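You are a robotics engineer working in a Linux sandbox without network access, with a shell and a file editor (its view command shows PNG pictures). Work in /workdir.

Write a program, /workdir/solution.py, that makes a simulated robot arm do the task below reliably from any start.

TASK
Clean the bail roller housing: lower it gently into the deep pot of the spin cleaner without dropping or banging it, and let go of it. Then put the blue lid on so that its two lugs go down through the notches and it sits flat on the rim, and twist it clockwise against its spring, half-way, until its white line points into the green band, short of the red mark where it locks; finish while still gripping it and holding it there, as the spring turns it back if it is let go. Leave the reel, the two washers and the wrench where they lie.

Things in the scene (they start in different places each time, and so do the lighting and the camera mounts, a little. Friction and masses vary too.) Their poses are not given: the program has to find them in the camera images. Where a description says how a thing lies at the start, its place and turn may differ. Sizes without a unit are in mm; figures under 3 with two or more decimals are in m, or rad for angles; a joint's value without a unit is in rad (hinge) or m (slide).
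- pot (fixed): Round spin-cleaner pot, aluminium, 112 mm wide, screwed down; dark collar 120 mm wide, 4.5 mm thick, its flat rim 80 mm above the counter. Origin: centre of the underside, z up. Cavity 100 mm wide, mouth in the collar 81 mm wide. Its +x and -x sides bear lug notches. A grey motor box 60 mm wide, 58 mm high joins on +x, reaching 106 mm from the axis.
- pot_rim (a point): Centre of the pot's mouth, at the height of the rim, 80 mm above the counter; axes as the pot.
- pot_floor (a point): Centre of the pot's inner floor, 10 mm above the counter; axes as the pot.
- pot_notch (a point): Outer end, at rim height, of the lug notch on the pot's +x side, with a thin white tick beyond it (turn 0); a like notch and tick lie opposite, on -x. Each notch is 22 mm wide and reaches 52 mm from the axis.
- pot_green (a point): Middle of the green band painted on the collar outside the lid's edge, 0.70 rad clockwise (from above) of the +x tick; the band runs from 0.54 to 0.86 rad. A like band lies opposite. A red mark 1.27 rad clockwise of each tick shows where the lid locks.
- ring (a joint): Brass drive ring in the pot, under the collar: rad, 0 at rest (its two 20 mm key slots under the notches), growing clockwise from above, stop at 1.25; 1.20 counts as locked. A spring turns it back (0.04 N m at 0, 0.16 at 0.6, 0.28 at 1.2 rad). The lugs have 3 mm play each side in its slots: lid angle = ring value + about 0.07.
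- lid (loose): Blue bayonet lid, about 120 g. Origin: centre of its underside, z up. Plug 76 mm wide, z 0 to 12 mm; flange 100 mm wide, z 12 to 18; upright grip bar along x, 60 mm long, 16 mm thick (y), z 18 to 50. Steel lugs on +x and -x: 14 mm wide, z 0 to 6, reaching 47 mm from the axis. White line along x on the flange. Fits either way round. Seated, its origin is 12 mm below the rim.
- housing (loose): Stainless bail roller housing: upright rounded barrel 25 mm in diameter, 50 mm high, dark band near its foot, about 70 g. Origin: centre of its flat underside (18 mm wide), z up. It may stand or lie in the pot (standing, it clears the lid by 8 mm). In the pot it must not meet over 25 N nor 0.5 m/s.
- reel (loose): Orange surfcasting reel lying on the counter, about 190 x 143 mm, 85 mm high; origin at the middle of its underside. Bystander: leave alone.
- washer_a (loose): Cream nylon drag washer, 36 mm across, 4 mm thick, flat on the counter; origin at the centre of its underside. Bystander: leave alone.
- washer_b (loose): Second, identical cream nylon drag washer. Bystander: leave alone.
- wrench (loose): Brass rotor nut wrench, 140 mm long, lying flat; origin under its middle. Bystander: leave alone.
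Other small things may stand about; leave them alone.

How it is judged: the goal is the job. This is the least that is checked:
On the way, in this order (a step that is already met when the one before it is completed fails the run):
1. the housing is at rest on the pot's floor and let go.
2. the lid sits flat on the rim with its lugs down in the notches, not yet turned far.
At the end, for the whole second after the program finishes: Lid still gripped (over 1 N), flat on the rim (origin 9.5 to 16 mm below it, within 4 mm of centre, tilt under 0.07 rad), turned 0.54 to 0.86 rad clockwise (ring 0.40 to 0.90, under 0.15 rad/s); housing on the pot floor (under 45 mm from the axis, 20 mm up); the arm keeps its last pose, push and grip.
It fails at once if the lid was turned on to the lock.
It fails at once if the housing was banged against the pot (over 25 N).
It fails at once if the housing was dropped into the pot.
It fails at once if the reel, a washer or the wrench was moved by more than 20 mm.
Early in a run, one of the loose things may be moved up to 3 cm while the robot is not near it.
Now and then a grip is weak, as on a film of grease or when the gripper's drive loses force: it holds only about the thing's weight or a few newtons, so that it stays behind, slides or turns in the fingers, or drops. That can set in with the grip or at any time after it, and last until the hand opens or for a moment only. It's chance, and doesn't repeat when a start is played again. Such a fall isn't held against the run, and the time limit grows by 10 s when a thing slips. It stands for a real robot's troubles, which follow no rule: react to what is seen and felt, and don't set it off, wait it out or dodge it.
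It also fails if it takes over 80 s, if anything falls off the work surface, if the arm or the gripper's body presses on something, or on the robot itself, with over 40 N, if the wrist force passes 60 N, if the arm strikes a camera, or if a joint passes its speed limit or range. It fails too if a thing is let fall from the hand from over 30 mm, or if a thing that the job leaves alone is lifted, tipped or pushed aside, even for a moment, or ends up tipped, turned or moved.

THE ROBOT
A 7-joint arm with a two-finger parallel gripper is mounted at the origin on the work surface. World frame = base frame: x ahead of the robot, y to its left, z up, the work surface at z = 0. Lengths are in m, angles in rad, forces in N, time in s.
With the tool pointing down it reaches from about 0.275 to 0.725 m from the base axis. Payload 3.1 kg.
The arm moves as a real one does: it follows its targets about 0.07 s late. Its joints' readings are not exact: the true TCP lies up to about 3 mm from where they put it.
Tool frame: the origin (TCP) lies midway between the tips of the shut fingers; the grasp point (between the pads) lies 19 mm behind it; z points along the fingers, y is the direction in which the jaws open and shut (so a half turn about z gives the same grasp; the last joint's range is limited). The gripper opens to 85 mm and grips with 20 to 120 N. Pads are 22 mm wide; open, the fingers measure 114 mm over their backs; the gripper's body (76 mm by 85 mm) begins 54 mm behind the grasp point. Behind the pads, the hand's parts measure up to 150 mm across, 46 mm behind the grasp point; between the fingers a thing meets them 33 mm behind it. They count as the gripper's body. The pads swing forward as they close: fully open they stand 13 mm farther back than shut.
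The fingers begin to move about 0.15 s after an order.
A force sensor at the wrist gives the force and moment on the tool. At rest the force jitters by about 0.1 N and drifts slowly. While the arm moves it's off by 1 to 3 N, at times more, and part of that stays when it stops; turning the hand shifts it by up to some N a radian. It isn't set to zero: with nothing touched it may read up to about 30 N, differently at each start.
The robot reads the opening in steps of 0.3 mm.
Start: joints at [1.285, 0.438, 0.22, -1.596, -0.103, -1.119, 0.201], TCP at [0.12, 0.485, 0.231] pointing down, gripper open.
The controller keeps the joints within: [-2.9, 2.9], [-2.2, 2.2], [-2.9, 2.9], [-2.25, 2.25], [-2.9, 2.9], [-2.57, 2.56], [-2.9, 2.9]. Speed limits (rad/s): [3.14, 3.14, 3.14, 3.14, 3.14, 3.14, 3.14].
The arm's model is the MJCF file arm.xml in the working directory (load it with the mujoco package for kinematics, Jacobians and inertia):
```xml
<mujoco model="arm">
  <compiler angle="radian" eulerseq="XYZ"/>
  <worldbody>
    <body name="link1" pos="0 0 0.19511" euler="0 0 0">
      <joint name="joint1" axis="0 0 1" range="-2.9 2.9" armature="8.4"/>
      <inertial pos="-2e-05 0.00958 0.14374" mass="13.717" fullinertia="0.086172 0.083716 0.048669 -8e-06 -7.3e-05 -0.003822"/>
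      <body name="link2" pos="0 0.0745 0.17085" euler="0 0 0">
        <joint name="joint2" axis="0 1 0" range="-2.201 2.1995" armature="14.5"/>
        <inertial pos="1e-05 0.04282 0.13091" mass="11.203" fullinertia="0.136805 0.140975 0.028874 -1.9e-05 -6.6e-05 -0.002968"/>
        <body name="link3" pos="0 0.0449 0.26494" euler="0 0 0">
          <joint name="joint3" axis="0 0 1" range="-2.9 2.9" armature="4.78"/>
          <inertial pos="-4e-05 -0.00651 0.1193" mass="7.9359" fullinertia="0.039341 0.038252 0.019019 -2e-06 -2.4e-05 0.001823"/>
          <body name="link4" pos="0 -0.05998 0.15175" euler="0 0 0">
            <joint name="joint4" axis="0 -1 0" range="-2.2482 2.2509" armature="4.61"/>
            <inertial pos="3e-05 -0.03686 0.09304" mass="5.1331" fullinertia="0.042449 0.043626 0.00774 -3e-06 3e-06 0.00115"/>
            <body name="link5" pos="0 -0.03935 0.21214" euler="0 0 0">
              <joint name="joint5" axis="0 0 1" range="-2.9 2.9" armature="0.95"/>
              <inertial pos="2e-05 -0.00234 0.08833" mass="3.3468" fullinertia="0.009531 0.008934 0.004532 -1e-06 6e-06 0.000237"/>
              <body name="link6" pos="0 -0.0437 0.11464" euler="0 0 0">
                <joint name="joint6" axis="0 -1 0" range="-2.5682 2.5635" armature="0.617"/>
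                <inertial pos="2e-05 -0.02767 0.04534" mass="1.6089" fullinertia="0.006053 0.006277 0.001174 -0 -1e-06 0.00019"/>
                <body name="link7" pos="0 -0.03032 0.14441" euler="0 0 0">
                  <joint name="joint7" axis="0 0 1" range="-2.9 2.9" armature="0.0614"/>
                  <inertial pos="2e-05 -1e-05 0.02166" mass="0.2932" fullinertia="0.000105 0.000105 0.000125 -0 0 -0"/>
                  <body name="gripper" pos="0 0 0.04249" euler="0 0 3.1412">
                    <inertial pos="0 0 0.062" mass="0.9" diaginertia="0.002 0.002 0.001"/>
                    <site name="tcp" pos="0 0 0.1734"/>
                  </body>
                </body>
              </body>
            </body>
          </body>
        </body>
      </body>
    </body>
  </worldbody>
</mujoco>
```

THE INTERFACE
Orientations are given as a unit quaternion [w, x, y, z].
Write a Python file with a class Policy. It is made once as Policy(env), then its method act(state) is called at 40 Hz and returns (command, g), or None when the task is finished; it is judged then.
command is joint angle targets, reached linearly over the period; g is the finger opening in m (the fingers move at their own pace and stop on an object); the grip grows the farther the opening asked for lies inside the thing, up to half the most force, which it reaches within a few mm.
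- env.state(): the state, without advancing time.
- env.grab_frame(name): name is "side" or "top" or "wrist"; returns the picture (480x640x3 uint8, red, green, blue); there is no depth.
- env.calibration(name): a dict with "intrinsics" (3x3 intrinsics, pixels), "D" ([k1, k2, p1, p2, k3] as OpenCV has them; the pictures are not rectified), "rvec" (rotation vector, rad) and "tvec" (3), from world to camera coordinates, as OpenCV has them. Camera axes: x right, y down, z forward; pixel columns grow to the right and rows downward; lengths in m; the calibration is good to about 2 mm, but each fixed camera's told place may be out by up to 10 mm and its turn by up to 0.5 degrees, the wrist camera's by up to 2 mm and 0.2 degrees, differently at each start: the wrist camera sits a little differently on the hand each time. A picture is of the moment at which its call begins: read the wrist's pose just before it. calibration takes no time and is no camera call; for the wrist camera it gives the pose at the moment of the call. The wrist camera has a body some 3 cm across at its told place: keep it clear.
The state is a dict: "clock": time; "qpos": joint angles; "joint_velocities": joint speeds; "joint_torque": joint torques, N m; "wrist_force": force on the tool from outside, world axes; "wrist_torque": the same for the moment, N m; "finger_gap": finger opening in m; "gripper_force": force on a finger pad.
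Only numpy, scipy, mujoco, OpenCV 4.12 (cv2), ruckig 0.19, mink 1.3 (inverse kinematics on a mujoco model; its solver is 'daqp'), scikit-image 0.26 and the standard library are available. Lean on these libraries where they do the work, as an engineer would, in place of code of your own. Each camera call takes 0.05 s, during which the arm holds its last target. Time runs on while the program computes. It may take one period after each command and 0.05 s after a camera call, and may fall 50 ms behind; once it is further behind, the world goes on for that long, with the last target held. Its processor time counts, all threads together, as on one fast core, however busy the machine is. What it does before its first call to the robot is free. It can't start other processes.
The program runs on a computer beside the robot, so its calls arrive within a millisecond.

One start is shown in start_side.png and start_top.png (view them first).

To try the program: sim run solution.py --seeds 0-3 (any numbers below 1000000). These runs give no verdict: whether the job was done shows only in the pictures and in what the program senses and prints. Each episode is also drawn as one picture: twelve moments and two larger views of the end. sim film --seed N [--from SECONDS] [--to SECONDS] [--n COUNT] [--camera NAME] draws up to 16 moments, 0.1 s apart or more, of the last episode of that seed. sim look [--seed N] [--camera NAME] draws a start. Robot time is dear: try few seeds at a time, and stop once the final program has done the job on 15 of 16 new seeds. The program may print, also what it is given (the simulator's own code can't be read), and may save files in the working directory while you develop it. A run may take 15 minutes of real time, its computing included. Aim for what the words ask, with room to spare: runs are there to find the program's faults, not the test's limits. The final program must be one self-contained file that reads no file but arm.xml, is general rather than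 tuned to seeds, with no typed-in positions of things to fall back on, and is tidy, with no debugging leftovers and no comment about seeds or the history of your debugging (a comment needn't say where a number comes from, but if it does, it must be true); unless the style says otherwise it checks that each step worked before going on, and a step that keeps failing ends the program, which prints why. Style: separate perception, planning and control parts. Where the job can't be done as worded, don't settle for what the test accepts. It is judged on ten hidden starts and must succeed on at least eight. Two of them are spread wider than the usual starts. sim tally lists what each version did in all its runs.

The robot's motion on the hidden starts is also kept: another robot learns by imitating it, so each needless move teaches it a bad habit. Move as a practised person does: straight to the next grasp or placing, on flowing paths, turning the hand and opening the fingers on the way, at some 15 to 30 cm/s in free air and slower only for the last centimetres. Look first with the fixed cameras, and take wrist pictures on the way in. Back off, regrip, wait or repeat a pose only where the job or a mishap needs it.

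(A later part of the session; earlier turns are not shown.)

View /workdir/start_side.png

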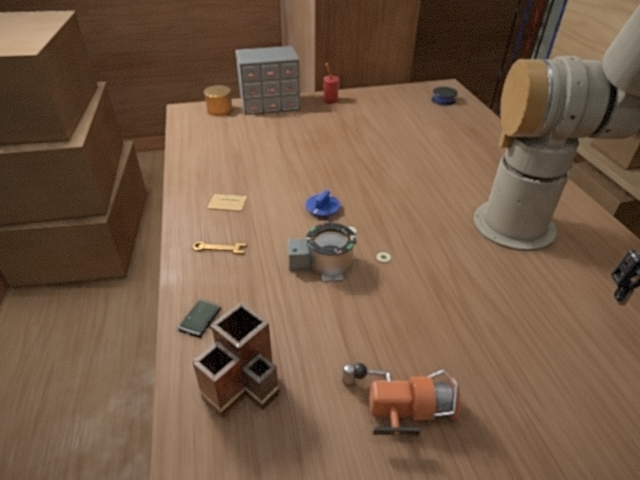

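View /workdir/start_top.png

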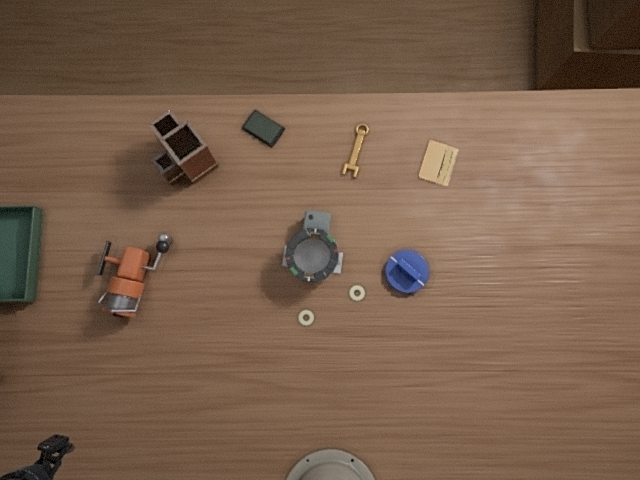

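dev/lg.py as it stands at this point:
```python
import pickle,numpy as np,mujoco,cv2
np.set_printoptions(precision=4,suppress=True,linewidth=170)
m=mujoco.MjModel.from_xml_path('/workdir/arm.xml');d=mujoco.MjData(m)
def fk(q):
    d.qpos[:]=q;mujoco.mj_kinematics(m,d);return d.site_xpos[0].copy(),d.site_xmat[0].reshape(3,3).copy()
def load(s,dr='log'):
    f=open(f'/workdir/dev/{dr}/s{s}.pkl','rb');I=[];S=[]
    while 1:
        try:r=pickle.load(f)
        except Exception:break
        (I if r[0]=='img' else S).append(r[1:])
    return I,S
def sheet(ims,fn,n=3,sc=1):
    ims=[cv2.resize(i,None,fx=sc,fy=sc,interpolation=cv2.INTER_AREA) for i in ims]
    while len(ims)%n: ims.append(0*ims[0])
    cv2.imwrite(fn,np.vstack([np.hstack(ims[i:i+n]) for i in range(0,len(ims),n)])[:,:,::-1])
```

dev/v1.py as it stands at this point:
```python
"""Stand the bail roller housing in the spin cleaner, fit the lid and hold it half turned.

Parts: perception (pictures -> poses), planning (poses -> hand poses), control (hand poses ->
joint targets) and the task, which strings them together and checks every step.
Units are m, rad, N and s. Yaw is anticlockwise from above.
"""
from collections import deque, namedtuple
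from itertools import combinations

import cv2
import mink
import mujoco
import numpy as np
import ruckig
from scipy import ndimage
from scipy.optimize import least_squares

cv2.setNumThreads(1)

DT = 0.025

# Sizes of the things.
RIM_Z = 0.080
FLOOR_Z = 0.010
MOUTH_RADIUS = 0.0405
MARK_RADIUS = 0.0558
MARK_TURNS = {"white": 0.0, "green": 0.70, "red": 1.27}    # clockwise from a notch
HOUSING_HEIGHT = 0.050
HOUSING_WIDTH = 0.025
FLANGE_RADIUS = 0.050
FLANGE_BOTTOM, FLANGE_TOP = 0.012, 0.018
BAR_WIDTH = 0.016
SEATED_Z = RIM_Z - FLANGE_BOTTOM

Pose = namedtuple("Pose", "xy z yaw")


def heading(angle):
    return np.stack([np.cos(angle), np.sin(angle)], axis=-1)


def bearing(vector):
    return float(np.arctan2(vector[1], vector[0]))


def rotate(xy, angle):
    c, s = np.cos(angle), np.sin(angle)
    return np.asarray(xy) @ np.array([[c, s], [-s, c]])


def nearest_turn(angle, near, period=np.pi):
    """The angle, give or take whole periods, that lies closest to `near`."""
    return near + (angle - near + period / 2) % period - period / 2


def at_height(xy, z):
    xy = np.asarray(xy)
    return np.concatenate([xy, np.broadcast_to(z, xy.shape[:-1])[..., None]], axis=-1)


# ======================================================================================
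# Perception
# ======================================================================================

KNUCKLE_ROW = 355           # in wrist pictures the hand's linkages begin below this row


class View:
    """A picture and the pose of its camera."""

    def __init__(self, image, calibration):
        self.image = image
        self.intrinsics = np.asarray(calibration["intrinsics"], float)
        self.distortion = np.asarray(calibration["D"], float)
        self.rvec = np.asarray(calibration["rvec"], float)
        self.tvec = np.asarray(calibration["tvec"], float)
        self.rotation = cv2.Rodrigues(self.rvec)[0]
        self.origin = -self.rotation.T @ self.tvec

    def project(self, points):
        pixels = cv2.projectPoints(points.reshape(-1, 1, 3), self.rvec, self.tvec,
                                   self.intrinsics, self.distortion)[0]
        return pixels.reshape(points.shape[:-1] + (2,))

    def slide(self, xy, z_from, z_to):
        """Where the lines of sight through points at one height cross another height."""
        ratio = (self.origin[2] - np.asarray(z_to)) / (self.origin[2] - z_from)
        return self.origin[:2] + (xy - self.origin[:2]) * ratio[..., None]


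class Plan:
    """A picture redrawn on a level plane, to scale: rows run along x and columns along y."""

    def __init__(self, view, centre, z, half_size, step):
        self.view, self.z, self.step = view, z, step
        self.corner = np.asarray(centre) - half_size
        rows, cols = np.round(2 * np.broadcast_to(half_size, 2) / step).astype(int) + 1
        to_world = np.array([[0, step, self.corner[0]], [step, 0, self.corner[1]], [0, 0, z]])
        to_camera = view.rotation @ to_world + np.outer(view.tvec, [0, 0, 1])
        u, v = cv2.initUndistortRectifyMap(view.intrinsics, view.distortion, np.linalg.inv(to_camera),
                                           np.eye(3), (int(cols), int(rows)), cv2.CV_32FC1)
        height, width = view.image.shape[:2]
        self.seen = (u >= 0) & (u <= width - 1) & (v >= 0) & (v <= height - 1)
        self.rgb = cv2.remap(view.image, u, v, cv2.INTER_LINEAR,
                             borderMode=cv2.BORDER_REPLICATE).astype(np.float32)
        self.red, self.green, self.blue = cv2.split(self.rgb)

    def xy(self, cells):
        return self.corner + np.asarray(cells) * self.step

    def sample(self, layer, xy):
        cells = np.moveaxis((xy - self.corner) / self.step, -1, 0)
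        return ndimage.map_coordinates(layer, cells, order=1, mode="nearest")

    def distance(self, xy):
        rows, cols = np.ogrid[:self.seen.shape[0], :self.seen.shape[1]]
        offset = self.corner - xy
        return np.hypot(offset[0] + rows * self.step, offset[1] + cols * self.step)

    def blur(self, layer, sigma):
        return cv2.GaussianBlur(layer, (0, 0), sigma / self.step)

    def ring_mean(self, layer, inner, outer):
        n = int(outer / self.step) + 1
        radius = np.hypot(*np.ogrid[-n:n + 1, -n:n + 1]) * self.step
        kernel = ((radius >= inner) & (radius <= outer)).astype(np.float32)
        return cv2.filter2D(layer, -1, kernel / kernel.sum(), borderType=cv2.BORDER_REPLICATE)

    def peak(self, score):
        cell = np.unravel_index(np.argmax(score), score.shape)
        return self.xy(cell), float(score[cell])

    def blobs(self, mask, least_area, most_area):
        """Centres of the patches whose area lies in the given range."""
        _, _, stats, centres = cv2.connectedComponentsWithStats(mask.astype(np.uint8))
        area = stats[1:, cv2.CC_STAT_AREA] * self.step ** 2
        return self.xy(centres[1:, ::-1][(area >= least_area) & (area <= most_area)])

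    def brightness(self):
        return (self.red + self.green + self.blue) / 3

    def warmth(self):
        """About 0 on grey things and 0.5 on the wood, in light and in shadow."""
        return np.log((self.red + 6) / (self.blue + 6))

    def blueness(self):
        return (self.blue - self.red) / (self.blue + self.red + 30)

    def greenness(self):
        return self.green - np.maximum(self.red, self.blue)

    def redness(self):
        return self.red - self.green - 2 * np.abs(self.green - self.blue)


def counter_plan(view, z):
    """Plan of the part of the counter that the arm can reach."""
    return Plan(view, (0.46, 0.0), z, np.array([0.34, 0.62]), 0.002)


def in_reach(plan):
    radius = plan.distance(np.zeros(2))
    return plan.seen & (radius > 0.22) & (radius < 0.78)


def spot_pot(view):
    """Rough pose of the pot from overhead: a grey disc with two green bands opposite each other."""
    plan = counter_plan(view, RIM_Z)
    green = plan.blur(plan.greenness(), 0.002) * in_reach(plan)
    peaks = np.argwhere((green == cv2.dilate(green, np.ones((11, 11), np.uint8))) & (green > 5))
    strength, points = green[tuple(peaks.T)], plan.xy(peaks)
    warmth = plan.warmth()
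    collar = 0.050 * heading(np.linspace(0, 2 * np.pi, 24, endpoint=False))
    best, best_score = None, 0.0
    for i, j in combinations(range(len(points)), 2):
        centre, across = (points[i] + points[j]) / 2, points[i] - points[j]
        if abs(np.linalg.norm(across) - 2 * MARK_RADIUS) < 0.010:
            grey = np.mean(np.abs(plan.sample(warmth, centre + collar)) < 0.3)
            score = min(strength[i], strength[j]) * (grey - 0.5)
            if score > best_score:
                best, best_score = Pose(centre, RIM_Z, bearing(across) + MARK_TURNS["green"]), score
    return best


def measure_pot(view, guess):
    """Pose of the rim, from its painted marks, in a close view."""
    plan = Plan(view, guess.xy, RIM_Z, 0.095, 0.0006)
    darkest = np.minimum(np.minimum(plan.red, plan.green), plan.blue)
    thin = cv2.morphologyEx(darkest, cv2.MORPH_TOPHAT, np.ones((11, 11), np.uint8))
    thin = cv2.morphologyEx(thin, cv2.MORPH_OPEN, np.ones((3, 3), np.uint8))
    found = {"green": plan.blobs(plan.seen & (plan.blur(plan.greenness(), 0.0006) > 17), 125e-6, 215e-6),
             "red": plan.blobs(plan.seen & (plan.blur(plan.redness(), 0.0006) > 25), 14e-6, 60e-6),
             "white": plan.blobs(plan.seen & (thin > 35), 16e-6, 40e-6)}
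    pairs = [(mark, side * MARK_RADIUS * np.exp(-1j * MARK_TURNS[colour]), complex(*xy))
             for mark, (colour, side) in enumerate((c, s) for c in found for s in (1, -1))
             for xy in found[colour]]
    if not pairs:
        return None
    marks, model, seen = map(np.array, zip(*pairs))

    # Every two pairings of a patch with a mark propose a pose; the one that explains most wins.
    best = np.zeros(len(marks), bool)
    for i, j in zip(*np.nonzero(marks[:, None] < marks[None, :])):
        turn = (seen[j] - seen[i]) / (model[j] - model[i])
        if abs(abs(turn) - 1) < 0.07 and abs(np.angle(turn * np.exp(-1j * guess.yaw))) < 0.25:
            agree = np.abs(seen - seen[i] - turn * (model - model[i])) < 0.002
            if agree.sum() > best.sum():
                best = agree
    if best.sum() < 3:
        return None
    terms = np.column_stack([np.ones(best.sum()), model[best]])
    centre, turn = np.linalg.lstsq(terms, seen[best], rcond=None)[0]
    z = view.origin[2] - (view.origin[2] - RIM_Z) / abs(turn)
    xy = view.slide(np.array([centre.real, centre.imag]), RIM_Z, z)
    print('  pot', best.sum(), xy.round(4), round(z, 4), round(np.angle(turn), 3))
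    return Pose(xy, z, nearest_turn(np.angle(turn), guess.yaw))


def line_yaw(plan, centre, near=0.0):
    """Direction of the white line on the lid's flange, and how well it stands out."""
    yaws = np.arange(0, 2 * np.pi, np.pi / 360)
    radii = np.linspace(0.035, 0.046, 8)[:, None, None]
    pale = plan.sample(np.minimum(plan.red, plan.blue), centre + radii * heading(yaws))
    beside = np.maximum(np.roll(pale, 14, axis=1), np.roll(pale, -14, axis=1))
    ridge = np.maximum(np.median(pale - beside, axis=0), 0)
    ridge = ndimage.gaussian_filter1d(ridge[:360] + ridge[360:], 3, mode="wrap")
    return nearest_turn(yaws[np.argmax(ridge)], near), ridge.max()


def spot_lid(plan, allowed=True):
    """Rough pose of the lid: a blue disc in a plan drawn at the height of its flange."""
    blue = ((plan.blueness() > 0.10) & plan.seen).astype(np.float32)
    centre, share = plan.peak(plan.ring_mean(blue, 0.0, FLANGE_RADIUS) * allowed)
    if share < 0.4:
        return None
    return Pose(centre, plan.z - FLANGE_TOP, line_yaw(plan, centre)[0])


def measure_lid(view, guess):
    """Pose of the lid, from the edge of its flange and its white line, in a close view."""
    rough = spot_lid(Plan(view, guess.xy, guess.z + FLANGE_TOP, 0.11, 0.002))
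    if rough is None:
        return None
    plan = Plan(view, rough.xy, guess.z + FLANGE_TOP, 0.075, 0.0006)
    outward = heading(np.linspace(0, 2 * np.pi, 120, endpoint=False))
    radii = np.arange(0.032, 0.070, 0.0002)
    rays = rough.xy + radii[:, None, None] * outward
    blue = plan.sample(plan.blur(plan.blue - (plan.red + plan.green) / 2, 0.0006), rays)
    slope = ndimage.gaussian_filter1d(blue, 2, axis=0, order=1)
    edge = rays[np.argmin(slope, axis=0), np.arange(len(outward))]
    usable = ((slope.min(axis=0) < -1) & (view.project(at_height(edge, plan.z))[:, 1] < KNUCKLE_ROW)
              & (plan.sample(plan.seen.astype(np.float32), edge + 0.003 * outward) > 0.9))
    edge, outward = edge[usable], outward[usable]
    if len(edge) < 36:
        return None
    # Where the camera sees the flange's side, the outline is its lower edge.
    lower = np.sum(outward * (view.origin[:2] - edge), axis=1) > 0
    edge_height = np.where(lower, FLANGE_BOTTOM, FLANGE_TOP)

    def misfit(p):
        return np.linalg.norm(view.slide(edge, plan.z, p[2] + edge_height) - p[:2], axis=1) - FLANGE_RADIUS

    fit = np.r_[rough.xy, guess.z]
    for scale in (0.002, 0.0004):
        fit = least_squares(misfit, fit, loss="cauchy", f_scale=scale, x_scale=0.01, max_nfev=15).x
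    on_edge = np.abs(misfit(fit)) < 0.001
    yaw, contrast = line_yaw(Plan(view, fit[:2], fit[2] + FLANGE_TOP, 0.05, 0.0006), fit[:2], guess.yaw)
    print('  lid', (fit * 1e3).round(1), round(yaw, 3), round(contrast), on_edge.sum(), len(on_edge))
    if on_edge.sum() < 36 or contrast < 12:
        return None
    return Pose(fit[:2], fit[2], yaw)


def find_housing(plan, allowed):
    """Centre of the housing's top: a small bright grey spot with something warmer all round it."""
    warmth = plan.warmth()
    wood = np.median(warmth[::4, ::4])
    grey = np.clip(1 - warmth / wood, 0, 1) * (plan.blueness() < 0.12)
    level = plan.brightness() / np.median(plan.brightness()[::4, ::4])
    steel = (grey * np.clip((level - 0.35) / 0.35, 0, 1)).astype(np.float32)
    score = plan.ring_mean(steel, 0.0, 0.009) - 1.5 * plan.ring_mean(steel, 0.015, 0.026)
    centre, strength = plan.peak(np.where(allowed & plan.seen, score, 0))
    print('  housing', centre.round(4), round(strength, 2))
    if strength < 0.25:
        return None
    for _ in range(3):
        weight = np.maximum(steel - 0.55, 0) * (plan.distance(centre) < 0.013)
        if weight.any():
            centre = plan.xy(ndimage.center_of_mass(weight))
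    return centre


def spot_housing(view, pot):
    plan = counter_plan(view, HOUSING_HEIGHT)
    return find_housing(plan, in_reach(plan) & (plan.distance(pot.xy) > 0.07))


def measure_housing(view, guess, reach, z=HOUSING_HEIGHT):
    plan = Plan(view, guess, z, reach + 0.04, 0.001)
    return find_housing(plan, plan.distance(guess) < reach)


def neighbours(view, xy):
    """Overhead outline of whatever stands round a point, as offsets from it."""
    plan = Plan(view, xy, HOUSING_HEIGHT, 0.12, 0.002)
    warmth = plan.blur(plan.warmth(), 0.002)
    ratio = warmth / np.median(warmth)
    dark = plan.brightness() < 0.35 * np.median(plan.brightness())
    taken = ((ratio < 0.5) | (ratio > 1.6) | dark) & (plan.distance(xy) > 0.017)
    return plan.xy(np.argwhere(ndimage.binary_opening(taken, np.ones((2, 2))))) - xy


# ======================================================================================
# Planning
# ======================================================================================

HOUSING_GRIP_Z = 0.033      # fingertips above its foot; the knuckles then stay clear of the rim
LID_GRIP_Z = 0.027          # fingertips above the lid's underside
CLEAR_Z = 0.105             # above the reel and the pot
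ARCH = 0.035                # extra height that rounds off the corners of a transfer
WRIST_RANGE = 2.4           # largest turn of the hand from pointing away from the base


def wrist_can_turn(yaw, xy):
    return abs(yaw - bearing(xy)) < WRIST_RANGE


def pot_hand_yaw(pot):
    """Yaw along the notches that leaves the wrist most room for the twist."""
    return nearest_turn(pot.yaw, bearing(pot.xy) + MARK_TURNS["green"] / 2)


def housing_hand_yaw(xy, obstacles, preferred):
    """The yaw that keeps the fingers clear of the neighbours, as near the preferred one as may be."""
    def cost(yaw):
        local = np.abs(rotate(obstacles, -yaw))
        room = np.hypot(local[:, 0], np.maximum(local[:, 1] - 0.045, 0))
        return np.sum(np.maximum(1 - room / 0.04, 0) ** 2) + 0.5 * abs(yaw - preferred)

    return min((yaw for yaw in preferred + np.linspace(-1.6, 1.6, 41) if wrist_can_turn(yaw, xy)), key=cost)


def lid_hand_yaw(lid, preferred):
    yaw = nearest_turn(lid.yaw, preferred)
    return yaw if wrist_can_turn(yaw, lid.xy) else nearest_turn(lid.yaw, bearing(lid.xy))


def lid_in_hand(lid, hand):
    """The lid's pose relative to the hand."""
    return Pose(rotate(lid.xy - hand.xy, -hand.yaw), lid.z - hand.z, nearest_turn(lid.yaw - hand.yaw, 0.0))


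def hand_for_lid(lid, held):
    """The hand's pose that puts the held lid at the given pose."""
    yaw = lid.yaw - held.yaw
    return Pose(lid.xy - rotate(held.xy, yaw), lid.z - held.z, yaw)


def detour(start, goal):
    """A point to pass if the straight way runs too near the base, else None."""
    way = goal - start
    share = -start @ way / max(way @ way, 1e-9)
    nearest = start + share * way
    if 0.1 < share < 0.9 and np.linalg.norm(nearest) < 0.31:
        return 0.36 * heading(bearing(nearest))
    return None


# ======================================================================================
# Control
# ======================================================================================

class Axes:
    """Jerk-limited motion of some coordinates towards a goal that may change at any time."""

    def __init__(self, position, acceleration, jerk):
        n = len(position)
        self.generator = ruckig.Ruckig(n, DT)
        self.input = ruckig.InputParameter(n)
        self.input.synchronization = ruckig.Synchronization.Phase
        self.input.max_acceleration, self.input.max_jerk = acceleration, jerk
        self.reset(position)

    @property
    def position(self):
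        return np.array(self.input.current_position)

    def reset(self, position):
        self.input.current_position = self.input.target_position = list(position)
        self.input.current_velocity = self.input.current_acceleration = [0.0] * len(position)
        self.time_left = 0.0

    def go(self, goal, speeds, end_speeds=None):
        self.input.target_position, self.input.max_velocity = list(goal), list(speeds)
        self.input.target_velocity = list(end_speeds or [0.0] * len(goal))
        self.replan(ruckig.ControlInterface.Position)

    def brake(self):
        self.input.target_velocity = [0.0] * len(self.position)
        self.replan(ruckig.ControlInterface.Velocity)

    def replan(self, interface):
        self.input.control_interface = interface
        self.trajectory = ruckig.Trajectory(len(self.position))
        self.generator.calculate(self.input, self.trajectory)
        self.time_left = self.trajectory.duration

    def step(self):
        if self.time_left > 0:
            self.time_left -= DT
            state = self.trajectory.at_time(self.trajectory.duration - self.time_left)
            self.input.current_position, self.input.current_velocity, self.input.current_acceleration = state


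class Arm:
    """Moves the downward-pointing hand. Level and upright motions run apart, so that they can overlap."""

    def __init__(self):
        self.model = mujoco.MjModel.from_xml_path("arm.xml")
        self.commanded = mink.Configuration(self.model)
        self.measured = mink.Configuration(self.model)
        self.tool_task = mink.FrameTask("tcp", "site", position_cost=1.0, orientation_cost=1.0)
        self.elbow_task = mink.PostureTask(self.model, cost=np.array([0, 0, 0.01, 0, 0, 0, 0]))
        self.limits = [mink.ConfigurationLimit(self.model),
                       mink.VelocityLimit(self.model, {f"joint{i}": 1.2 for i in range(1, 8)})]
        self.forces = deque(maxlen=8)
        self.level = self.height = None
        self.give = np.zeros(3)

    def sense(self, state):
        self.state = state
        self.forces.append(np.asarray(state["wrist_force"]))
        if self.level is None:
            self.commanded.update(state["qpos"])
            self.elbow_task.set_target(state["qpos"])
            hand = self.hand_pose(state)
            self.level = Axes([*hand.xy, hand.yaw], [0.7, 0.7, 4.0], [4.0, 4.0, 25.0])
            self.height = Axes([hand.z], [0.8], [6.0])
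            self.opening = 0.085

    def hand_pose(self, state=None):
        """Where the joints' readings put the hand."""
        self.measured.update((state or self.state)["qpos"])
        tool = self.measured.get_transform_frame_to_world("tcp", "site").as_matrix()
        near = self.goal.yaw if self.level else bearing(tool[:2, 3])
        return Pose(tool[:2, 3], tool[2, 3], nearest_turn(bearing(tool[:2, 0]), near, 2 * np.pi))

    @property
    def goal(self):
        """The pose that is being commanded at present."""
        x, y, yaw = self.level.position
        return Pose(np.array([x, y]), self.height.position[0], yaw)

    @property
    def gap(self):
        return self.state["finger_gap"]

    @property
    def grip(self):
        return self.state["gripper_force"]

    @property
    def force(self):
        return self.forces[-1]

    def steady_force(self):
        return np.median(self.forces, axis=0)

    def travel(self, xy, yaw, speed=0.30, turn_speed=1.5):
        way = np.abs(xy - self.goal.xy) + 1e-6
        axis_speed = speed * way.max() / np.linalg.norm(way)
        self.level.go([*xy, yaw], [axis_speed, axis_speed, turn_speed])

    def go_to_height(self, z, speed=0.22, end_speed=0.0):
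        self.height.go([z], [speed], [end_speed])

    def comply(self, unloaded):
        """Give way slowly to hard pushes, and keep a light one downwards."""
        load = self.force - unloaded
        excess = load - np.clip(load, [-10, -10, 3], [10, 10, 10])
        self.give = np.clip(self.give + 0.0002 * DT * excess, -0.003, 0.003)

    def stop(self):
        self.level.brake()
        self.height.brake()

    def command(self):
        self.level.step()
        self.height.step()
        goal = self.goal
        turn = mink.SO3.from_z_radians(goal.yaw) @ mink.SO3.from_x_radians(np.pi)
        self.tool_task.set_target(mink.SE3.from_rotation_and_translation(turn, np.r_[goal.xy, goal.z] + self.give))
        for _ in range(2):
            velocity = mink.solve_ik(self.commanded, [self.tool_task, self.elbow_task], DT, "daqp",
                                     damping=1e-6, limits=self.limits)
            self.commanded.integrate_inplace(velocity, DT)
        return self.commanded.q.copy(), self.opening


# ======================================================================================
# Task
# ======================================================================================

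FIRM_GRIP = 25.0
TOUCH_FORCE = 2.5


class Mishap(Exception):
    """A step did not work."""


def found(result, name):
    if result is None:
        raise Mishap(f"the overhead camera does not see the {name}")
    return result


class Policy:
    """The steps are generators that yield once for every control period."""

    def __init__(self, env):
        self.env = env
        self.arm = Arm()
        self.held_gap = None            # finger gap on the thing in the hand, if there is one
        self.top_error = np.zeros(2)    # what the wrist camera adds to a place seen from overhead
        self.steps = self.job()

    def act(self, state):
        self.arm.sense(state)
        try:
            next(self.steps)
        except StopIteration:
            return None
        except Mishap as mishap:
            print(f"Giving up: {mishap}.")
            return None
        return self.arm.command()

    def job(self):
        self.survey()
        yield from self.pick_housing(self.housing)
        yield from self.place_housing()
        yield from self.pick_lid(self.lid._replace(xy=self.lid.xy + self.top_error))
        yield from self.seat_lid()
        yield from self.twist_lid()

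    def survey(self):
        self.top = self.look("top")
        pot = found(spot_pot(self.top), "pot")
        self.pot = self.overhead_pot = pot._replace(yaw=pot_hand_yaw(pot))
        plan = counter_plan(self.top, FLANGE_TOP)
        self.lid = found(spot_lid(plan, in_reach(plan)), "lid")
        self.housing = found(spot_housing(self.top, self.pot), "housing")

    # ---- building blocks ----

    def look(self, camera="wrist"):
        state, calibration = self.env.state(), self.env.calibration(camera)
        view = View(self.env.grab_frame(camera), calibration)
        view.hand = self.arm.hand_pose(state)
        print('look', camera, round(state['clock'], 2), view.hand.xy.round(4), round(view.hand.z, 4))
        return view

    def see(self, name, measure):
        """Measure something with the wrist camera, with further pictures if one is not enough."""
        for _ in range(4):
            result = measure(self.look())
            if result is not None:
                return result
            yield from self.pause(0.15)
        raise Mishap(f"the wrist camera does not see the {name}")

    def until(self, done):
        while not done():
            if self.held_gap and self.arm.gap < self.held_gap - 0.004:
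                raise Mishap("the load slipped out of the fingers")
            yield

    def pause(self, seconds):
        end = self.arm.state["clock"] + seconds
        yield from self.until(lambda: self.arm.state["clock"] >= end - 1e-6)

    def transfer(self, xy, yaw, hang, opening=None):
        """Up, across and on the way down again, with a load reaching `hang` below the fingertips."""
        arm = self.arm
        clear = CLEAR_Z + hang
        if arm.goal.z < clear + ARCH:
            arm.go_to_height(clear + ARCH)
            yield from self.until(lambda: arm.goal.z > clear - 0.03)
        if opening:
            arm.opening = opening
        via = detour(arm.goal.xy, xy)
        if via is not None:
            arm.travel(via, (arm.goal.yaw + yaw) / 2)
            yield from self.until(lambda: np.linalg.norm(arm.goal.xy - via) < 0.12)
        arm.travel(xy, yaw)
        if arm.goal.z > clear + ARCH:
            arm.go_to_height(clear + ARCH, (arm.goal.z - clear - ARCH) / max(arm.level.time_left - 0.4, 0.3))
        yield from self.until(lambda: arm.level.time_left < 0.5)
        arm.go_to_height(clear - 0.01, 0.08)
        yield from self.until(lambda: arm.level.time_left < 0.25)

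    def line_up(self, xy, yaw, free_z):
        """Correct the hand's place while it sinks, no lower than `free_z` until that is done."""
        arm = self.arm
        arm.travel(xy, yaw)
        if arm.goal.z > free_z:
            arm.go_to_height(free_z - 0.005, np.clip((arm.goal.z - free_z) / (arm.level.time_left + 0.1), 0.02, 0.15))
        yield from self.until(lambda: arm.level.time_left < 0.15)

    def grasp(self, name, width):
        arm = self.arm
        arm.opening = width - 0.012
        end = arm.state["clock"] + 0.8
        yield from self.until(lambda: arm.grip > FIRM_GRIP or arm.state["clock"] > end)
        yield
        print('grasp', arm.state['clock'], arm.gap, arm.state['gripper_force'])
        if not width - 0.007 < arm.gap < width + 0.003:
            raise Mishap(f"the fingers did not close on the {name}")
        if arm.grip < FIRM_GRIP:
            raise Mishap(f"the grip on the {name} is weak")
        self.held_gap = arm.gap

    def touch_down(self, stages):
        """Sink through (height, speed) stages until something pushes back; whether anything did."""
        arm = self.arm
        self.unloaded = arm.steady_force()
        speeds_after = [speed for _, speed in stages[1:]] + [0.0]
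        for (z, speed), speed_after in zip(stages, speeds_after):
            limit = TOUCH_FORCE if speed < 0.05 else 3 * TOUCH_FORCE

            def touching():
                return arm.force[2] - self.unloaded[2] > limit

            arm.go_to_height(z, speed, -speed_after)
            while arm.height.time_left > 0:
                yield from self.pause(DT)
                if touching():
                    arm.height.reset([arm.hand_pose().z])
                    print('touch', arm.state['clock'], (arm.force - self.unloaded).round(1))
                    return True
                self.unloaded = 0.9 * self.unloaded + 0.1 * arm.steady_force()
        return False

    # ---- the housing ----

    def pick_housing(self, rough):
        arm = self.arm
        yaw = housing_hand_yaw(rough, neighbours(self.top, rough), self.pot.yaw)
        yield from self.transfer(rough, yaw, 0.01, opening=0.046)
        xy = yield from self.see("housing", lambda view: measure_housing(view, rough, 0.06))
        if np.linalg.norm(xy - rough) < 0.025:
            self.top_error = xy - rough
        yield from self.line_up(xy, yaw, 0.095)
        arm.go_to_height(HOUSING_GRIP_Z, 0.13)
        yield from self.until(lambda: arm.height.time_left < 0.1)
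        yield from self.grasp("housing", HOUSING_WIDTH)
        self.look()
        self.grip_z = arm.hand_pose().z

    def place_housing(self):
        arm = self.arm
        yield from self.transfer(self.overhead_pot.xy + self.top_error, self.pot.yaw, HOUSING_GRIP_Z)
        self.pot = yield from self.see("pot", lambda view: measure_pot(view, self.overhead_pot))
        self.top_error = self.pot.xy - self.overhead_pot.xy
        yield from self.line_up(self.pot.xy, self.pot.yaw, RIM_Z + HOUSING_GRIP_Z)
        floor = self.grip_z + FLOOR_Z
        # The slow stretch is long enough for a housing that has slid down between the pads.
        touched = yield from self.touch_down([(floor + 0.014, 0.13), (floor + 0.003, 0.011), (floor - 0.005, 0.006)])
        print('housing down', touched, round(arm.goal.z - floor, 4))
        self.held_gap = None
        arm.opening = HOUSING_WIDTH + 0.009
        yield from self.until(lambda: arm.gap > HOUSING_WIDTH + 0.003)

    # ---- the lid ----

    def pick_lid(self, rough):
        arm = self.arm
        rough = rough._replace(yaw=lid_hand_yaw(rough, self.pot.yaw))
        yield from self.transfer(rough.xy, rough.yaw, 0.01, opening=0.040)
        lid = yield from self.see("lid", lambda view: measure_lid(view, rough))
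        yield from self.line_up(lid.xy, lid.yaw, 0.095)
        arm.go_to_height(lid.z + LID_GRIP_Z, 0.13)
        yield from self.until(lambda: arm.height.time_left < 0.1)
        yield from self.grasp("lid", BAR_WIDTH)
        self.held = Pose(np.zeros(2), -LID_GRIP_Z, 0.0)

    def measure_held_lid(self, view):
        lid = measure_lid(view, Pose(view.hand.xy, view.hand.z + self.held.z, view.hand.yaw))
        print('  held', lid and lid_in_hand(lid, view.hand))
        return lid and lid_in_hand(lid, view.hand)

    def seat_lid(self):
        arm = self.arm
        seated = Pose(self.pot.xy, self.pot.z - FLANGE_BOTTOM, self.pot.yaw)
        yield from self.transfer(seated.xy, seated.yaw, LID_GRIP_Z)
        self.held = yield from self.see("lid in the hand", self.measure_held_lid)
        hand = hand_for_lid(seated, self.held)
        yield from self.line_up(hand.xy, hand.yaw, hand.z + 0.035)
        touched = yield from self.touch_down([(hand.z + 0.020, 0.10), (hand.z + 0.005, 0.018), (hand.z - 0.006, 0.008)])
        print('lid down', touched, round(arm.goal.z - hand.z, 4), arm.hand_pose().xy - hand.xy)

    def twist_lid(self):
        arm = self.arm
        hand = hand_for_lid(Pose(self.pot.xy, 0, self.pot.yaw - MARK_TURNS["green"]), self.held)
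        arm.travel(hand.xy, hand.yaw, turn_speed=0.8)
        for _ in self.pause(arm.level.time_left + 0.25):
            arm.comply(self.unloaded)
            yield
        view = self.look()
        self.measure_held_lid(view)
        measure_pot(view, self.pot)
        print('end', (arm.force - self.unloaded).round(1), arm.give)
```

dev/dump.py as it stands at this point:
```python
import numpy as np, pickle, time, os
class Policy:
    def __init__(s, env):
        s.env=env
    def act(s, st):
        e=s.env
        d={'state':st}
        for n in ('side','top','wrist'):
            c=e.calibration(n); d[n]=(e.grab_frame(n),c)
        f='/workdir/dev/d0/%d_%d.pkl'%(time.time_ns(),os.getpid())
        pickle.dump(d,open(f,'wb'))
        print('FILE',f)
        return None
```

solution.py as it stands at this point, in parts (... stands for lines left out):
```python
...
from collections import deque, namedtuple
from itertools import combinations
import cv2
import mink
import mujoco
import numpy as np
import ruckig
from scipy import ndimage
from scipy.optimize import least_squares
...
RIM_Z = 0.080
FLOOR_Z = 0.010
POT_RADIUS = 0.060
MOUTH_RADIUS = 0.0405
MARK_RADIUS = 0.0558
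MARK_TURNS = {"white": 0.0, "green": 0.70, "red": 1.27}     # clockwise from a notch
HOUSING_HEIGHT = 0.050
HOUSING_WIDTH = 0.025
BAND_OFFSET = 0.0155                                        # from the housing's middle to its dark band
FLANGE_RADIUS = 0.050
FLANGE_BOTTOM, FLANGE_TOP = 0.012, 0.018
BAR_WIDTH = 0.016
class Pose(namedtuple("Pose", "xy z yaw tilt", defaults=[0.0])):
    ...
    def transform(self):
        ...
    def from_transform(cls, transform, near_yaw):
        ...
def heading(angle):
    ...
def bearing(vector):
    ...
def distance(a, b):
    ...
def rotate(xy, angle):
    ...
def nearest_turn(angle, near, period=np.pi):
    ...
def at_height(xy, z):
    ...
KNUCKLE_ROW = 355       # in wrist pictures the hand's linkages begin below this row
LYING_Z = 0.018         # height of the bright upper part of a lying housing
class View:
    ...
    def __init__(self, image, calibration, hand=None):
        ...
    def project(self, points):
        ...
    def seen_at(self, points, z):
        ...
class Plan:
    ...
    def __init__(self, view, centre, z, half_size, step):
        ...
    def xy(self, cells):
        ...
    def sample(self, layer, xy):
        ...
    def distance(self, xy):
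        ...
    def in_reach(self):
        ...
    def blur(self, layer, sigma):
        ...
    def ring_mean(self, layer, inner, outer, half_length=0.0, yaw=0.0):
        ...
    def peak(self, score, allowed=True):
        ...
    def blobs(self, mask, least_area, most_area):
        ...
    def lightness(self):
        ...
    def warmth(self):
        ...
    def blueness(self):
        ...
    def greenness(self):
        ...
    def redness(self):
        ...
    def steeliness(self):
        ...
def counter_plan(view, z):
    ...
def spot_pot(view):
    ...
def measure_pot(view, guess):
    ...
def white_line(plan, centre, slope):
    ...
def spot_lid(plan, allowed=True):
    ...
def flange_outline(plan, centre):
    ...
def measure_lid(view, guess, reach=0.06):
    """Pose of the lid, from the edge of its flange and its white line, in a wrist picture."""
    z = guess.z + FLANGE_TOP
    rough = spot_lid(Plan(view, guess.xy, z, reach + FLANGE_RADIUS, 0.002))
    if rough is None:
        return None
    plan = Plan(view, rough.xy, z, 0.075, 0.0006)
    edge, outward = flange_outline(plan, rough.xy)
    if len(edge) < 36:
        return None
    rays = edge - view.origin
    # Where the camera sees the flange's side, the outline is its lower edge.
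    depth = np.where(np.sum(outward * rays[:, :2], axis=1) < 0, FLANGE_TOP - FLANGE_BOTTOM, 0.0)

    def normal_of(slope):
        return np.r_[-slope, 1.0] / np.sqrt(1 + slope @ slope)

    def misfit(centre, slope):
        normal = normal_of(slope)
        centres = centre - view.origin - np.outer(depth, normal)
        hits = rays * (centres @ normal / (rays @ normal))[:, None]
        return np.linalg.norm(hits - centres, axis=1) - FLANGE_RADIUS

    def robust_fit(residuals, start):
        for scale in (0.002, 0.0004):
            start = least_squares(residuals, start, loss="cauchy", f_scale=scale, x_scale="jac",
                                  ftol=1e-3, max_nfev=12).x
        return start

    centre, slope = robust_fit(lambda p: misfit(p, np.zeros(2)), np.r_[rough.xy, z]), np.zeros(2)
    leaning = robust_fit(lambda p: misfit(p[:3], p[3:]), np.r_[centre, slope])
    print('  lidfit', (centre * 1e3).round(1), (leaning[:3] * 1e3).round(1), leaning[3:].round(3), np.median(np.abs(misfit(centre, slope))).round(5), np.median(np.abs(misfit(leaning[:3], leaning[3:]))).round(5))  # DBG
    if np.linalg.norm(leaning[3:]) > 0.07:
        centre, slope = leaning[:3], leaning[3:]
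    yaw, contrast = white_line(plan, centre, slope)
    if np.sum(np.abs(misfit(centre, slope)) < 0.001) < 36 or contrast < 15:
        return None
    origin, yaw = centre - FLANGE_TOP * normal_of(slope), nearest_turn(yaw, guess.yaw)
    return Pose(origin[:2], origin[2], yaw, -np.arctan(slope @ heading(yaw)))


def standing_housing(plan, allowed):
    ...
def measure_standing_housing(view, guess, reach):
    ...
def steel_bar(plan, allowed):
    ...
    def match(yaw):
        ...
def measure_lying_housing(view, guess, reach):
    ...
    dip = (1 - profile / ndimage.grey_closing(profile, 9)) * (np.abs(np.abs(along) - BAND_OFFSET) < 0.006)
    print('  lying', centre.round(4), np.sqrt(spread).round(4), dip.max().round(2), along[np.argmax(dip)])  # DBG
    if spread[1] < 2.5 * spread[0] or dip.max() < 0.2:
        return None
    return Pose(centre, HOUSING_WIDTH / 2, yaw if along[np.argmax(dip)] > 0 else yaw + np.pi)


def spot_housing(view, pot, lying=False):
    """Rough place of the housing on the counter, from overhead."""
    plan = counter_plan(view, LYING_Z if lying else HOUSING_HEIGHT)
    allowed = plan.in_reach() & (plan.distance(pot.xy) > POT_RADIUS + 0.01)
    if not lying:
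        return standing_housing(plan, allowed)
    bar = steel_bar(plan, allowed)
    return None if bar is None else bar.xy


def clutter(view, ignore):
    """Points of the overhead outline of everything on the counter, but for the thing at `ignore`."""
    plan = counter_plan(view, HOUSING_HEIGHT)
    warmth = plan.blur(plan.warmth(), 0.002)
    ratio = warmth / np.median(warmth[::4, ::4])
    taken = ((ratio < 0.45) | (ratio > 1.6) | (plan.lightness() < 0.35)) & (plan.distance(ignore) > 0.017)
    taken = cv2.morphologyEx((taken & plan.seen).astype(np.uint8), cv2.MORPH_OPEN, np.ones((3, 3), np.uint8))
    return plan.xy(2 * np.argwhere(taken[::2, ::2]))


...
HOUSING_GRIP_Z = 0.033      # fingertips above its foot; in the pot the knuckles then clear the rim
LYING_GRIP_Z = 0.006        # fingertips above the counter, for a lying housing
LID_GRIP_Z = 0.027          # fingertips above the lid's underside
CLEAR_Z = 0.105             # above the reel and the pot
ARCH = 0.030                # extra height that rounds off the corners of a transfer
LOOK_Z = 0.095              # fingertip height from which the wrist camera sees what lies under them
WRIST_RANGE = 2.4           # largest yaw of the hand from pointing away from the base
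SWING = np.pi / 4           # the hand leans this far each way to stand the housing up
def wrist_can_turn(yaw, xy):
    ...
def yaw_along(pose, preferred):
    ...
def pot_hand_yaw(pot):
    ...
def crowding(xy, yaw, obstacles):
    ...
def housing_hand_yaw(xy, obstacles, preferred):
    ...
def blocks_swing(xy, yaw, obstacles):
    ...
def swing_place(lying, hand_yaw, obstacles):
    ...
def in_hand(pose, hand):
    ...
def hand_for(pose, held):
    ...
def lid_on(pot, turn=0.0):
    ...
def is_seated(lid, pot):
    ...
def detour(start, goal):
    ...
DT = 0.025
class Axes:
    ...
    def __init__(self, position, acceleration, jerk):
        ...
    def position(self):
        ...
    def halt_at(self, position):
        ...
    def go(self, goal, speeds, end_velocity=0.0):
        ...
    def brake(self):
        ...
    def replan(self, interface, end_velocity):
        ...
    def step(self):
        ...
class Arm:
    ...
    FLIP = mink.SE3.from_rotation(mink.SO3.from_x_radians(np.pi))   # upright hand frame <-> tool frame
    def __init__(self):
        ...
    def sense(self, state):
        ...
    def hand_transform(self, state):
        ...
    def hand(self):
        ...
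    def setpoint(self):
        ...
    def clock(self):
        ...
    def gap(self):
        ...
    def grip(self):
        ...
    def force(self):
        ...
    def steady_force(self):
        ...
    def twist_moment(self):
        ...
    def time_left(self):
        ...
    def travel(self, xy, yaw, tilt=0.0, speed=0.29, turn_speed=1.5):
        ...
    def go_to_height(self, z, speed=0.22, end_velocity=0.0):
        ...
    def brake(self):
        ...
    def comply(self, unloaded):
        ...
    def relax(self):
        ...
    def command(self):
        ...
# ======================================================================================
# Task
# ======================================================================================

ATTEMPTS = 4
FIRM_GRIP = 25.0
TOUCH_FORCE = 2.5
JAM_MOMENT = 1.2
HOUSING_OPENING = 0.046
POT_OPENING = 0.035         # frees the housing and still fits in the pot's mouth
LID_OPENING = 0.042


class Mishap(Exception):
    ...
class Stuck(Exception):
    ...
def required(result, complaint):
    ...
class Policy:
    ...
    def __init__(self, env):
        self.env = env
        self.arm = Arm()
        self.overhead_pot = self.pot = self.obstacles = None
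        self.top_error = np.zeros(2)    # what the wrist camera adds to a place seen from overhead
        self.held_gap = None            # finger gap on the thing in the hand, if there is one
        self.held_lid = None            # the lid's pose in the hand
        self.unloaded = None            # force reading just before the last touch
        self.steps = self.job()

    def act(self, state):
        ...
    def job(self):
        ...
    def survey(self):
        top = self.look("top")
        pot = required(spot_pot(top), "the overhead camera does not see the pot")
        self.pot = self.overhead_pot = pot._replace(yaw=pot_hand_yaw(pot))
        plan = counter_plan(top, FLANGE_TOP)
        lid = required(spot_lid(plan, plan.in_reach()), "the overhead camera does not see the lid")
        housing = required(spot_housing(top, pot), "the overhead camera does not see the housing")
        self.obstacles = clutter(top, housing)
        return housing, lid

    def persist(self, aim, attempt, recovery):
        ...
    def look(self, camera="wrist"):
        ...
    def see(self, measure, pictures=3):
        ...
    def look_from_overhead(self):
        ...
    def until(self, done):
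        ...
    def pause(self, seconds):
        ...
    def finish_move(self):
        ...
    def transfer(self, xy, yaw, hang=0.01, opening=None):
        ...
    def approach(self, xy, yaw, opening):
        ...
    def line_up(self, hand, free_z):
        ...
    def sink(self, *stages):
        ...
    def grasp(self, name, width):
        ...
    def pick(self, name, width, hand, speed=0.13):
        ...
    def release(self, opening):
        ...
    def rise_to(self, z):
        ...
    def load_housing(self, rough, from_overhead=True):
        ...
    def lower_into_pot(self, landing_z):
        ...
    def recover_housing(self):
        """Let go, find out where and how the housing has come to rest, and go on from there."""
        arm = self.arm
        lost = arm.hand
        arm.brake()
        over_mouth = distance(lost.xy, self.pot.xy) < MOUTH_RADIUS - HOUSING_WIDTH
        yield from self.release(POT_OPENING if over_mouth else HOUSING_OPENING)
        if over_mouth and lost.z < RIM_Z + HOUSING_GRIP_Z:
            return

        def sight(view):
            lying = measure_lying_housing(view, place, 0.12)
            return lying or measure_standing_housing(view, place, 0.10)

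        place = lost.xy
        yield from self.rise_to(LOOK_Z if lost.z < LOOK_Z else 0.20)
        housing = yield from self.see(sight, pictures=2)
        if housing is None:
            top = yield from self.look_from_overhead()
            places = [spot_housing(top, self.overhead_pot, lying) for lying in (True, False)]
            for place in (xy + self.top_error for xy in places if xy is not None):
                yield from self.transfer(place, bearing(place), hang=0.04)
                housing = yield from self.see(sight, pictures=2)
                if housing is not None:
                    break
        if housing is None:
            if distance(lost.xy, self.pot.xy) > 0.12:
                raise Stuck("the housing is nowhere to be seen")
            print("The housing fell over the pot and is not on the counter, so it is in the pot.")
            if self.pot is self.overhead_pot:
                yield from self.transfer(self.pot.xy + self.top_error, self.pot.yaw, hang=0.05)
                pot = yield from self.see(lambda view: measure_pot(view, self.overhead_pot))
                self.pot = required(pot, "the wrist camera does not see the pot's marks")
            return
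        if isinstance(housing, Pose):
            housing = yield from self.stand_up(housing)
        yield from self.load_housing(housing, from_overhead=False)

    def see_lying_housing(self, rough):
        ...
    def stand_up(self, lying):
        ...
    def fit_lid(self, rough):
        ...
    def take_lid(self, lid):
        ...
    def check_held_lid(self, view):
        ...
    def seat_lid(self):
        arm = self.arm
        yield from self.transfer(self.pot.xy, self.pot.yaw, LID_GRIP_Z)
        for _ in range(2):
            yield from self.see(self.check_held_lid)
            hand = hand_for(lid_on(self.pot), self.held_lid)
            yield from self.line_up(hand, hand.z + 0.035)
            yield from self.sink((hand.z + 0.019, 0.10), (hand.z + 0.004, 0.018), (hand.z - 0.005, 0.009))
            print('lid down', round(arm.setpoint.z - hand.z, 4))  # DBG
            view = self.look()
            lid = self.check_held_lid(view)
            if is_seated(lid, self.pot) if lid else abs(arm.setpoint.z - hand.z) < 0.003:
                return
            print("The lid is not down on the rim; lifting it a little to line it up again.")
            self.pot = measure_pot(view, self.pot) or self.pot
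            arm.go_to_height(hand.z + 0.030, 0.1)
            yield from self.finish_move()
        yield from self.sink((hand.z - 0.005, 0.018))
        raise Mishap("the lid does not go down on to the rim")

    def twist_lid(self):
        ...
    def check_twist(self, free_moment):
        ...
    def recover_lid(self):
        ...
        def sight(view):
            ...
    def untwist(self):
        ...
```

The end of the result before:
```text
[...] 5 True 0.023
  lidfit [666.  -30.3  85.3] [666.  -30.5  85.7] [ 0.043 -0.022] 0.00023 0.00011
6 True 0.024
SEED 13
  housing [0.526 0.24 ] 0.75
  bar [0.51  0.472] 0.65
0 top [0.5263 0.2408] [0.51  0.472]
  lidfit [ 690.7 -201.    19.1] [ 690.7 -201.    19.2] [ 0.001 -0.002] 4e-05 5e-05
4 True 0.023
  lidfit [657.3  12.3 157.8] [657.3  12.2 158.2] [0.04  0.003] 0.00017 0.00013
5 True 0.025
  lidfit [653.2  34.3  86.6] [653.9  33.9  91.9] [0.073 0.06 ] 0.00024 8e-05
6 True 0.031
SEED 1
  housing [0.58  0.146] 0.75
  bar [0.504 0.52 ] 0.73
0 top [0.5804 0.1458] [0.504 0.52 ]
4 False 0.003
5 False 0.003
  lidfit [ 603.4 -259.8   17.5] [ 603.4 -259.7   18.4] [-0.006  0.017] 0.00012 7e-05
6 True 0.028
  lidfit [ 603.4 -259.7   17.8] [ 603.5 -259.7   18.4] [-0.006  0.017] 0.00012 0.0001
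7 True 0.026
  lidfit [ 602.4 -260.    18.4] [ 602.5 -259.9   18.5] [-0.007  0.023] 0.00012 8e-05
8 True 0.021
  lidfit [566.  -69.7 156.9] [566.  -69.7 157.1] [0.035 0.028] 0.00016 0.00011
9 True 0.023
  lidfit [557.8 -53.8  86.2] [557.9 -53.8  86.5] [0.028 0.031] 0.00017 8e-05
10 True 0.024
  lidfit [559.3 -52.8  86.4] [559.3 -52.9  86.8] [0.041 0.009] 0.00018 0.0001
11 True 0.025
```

```bash
cd /workdir; python - <<'E'
s=open('solution.py').read()
s=s.replace('''    if np.linalg.norm(leaning[3:]) > 0.07:
''','''    if np.linalg.norm(leaning[3:]) > 0.13:      # glare on the edge can feign a smaller slope
''')
a=s.index("def spot_housing");b=s.index("def clutter")
s=s[:a]+'''def spot_housing(view, pot):
    """Rough place of the standing housing, from overhead."""
    plan = counter_plan(view, HOUSING_HEIGHT)
    return standing_housing(plan, plan.in_reach() & (plan.distance(pot.xy) > POT_RADIUS + 0.01))


def spot_new_steel(view, earlier_view):
    """Places on the counter where steel has turned up between two overhead pictures, best first."""
    plan, earlier = counter_plan(view, LYING_Z), counter_plan(earlier_view, LYING_Z)
    gain = plan.steeliness() - earlier.steeliness()
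    score = plan.ring_mean(gain, 0.0, 0.010) - plan.ring_mean(np.abs(gain), 0.030, 0.040)
    allowed, places = plan.in_reach(), []
    for _ in range(2):
        xy, strength = plan.peak(score, allowed)
        if strength > 0.3:
            places.append(xy)
        allowed &= plan.distance(xy) > 0.05
    return places


'''+s[b:]
s=s.replace('''            top = yield from self.look_from_overhead()
            places = [spot_housing(top, self.overhead_pot, lying) for lying in (True, False)]
            for place in (xy + self.top_error for xy in places if xy is not None):
''','''            top = yield from self.look_from_overhead()
            for place in (xy + self.top_error for xy in spot_new_steel(top, self.first_view)):
''')
s=s.replace('''        top = self.look("top")
        pot =''','''        top = self.first_view = self.look("top")
        pot =''').replace("self.overhead_pot = self.pot = self.obstacles = None","self.first_view = self.overhead_pot = self.pot = self.obstacles = None")
s=s.replace("JAM_MOMENT = 1.2","JAM_MOMENT = 0.9")
s=s.replace('''                return
            print("The lid is not down''','''                return
            if arm.setpoint.z < hand.z + 0.008:
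                raise Mishap("the lid sits askew in the mouth")
            print("The lid is not down''')
open('solution.py','w').write(s)
E
cat > dev/t2.py <<'E'
import sys,time;sys.path.insert(0,'/workdir');sys.path.insert(0,'/workdir/dev')
from lg import *
import solution as S
for s in (0,6,9):
    I,_=load(s,'drop');print(S.spot_new_steel(S.View(*I[6][1:3]),S.View(*I[0][1:3])))
for s in list(range(24))+[-1]:
    D=pickle.load(open(f'dev/d0/s{s if s>=0 else 12}.pkl','rb'));v=S.View(*D['top'])
    if s<0: v.image=cv2.imread('start_top.png')[:,:,::-1].copy()
    pot=S.spot_pot(v);h=S.spot_housing(v,pot);plan=S.counter_plan(v,.05)
    S.standing_housing(plan, plan.in_reach() & (plan.distance(pot.xy) > .07)&(plan.distance(h)>.03))
    o=S.clutter(v,h);print(s,len(o),round(S.housing_hand_yaw(h,o,S.pot_hand_yaw(pot)),2),round(S.pot_hand_yaw(pot),2),S.swing_place(S.Pose(h,0,0),0,o))
print(h,(o-h)[np.linalg.norm(o-h,axis=1)<.05].mean(0))
E
python dev/t2.py | (head -3 >/dev/null; cat) >/dev/null; python dev/t2.py > dev/o.txt; head -3 dev/o.txt; tail -n +4 dev/o.txt | paste - - - | sed 's/np.float64//g' | cut -c1-140
```

```text
[array([0.582, 0.226])]
[array([ 0.492, -0.18 ]), array([ 0.216, -0.564])]
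[array([ 0.46 , -0.182]), array([0.15 , 0.584])]
  housing [0.56  0.368] 0.7	  housing [0.532 0.446] 0.51	0 2323 -0.82 -0.5 (array([0.4292, 0.2936]), (-0.9707963267948965))
  housing [0.58  0.146] 0.75	  housing [0.55  0.414] 0.45	1 2496 0.44 0.44 (array([0.4682, 0.2262]), (-1.1207963267948964))
  housing [0.516 0.27 ] 0.63	  housing [0.572 0.38 ] 0.43	2 2541 -0.41 -0.41 (array([0.3797, 0.2597]), (-0.9707963267948965))
  housing [0.494 0.188] 0.71	  housing [ 0.6  -0.29] 0.4	3 2649 0.08 0.08 (array([0.4292, 0.2936]), (-0.9707963267948965))
  housing [ 0.626 -0.29 ] 0.73	  housing [0.458 0.406] 0.72	4 2230 0.4 0.4 (array([ 0.4292, -0.2936]), (0.9707963267948965))
  housing [ 0.412 -0.138] 0.75	  housing [0.528 0.444] 0.5	5 2339 -0.31 -0.23 (array([ 0.4682, -0.2262]), (1.1207963267948964))
  housing [ 0.504 -0.32 ] 0.7	  housing [0.576 0.41 ] 0.4	6 2212 -0.11 -0.11 (array([ 0.4292, -0.2936]), (0.9707963267948965))
  housing [0.458 0.15 ] 0.7	  housing [0.472 0.452] 0.53	7 2655 -0.28 -0.28 (array([0.3797, 0.2597]), (-0.9707963267948965))
  housing [ 0.454 -0.202] 0.79	  housing [0.568 0.398] 0.46	8 2212 0.29 0.29 (array([ 0.4682, -0.2262]), (1.1207963267948964))
  housing [ 0.358 -0.334] 0.72	  housing [0.538 0.486] 0.5	9 2323 0.27 0.27 (array([ 0.3366, -0.3136]), (0.8207963267948966))
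  housing [ 0.634 -0.264] 0.78	  housing [0.472 0.456] 0.48	10 2281 -0.36 -0.36 (array([ 0.4292, -0.2936]), (0.9707963267948965))
  housing [ 0.476 -0.198] 0.7	  housing [0.418 0.458] 0.42	11 2520 -0.46 -0.46 (array([ 0.4142, -0.2001]), (1.1207963267948964))
  housing [0.558 0.12 ] 0.81	  housing [0.584 0.418] 0.44	12 2513 -0.01 -0.33 (array([0.4292, 0.2936]), (-0.9707963267948965))
  housing [0.526 0.24 ] 0.75	  housing [0.59  0.398] 0.46	13 2150 -0.24 -0.24 (array([0.4292, 0.2936]), (-0.9707963267948965))
  housing [ 0.472 -0.172] 0.75	  housing [0.594 0.408] 0.45	14 2122 0.35 0.35 (array([ 0.3797, -0.2597]), (0.9707963267948965))
  housing [ 0.432 -0.268] 0.57	  housing [0.458 0.292] 0.4	15 1957 -0.43 -0.43 (array([ 0.4292, -0.2936]), (0.9707963267948965))
  housing [0.638 0.294] 0.8	  housing [0.454 0.418] 0.48	16 2305 -0.16 -0.16 (array([0.3366, 0.3136]), (-0.8207963267948961))
  housing [ 0.538 -0.32 ] 0.73	  housing [0.476 0.444] 0.5	17 2212 -0.11 -0.11 (array([ 0.4292, -0.2936]), (0.9707963267948965))
  housing [ 0.542 -0.18 ] 0.73	  housing [0.54  0.454] 0.59	18 2289 -0.42 -0.42 (array([ 0.4682, -0.2262]), (1.1207963267948964))
  housing [ 0.542 -0.22 ] 0.66	  housing [0.61  0.284] 0.4	19 2142 -0.46 -0.46 (array([ 0.4682, -0.2262]), (1.1207963267948964))
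  housing [ 0.604 -0.338] 0.69	  housing [0.428 0.438] 0.48	20 2643 0.02 0.02 (array([ 0.4292, -0.2936]), (0.9707963267948965))
  housing [ 0.554 -0.296] 0.69	  housing [0.476 0.518] 0.46	21 2297 -0.4 -0.4 (array([ 0.4682, -0.2262]), (1.1207963267948964))
  housing [ 0.434 -0.344] 0.82	  housing [0.584 0.394] 0.46	22 2627 0.16 0.16 (array([ 0.3805, -0.3545]), (0.8207963267948966))
  housing [0.472 0.18 ] 0.85	  housing [0.562 0.394] 0.46	23 2851 -0.38 -0.38 (array([0.5142, 0.0777]), (-1.4207963267948962))
  housing [0.562 0.376] 0.67	  housing [ 0.52  -0.146] 0.39	-1 2701 -0.14 -0.14 (array([0.3797, 0.2597]), (-0.9707963267948965))
[0.5611 0.3759] [-0.0291  0.0065]
```

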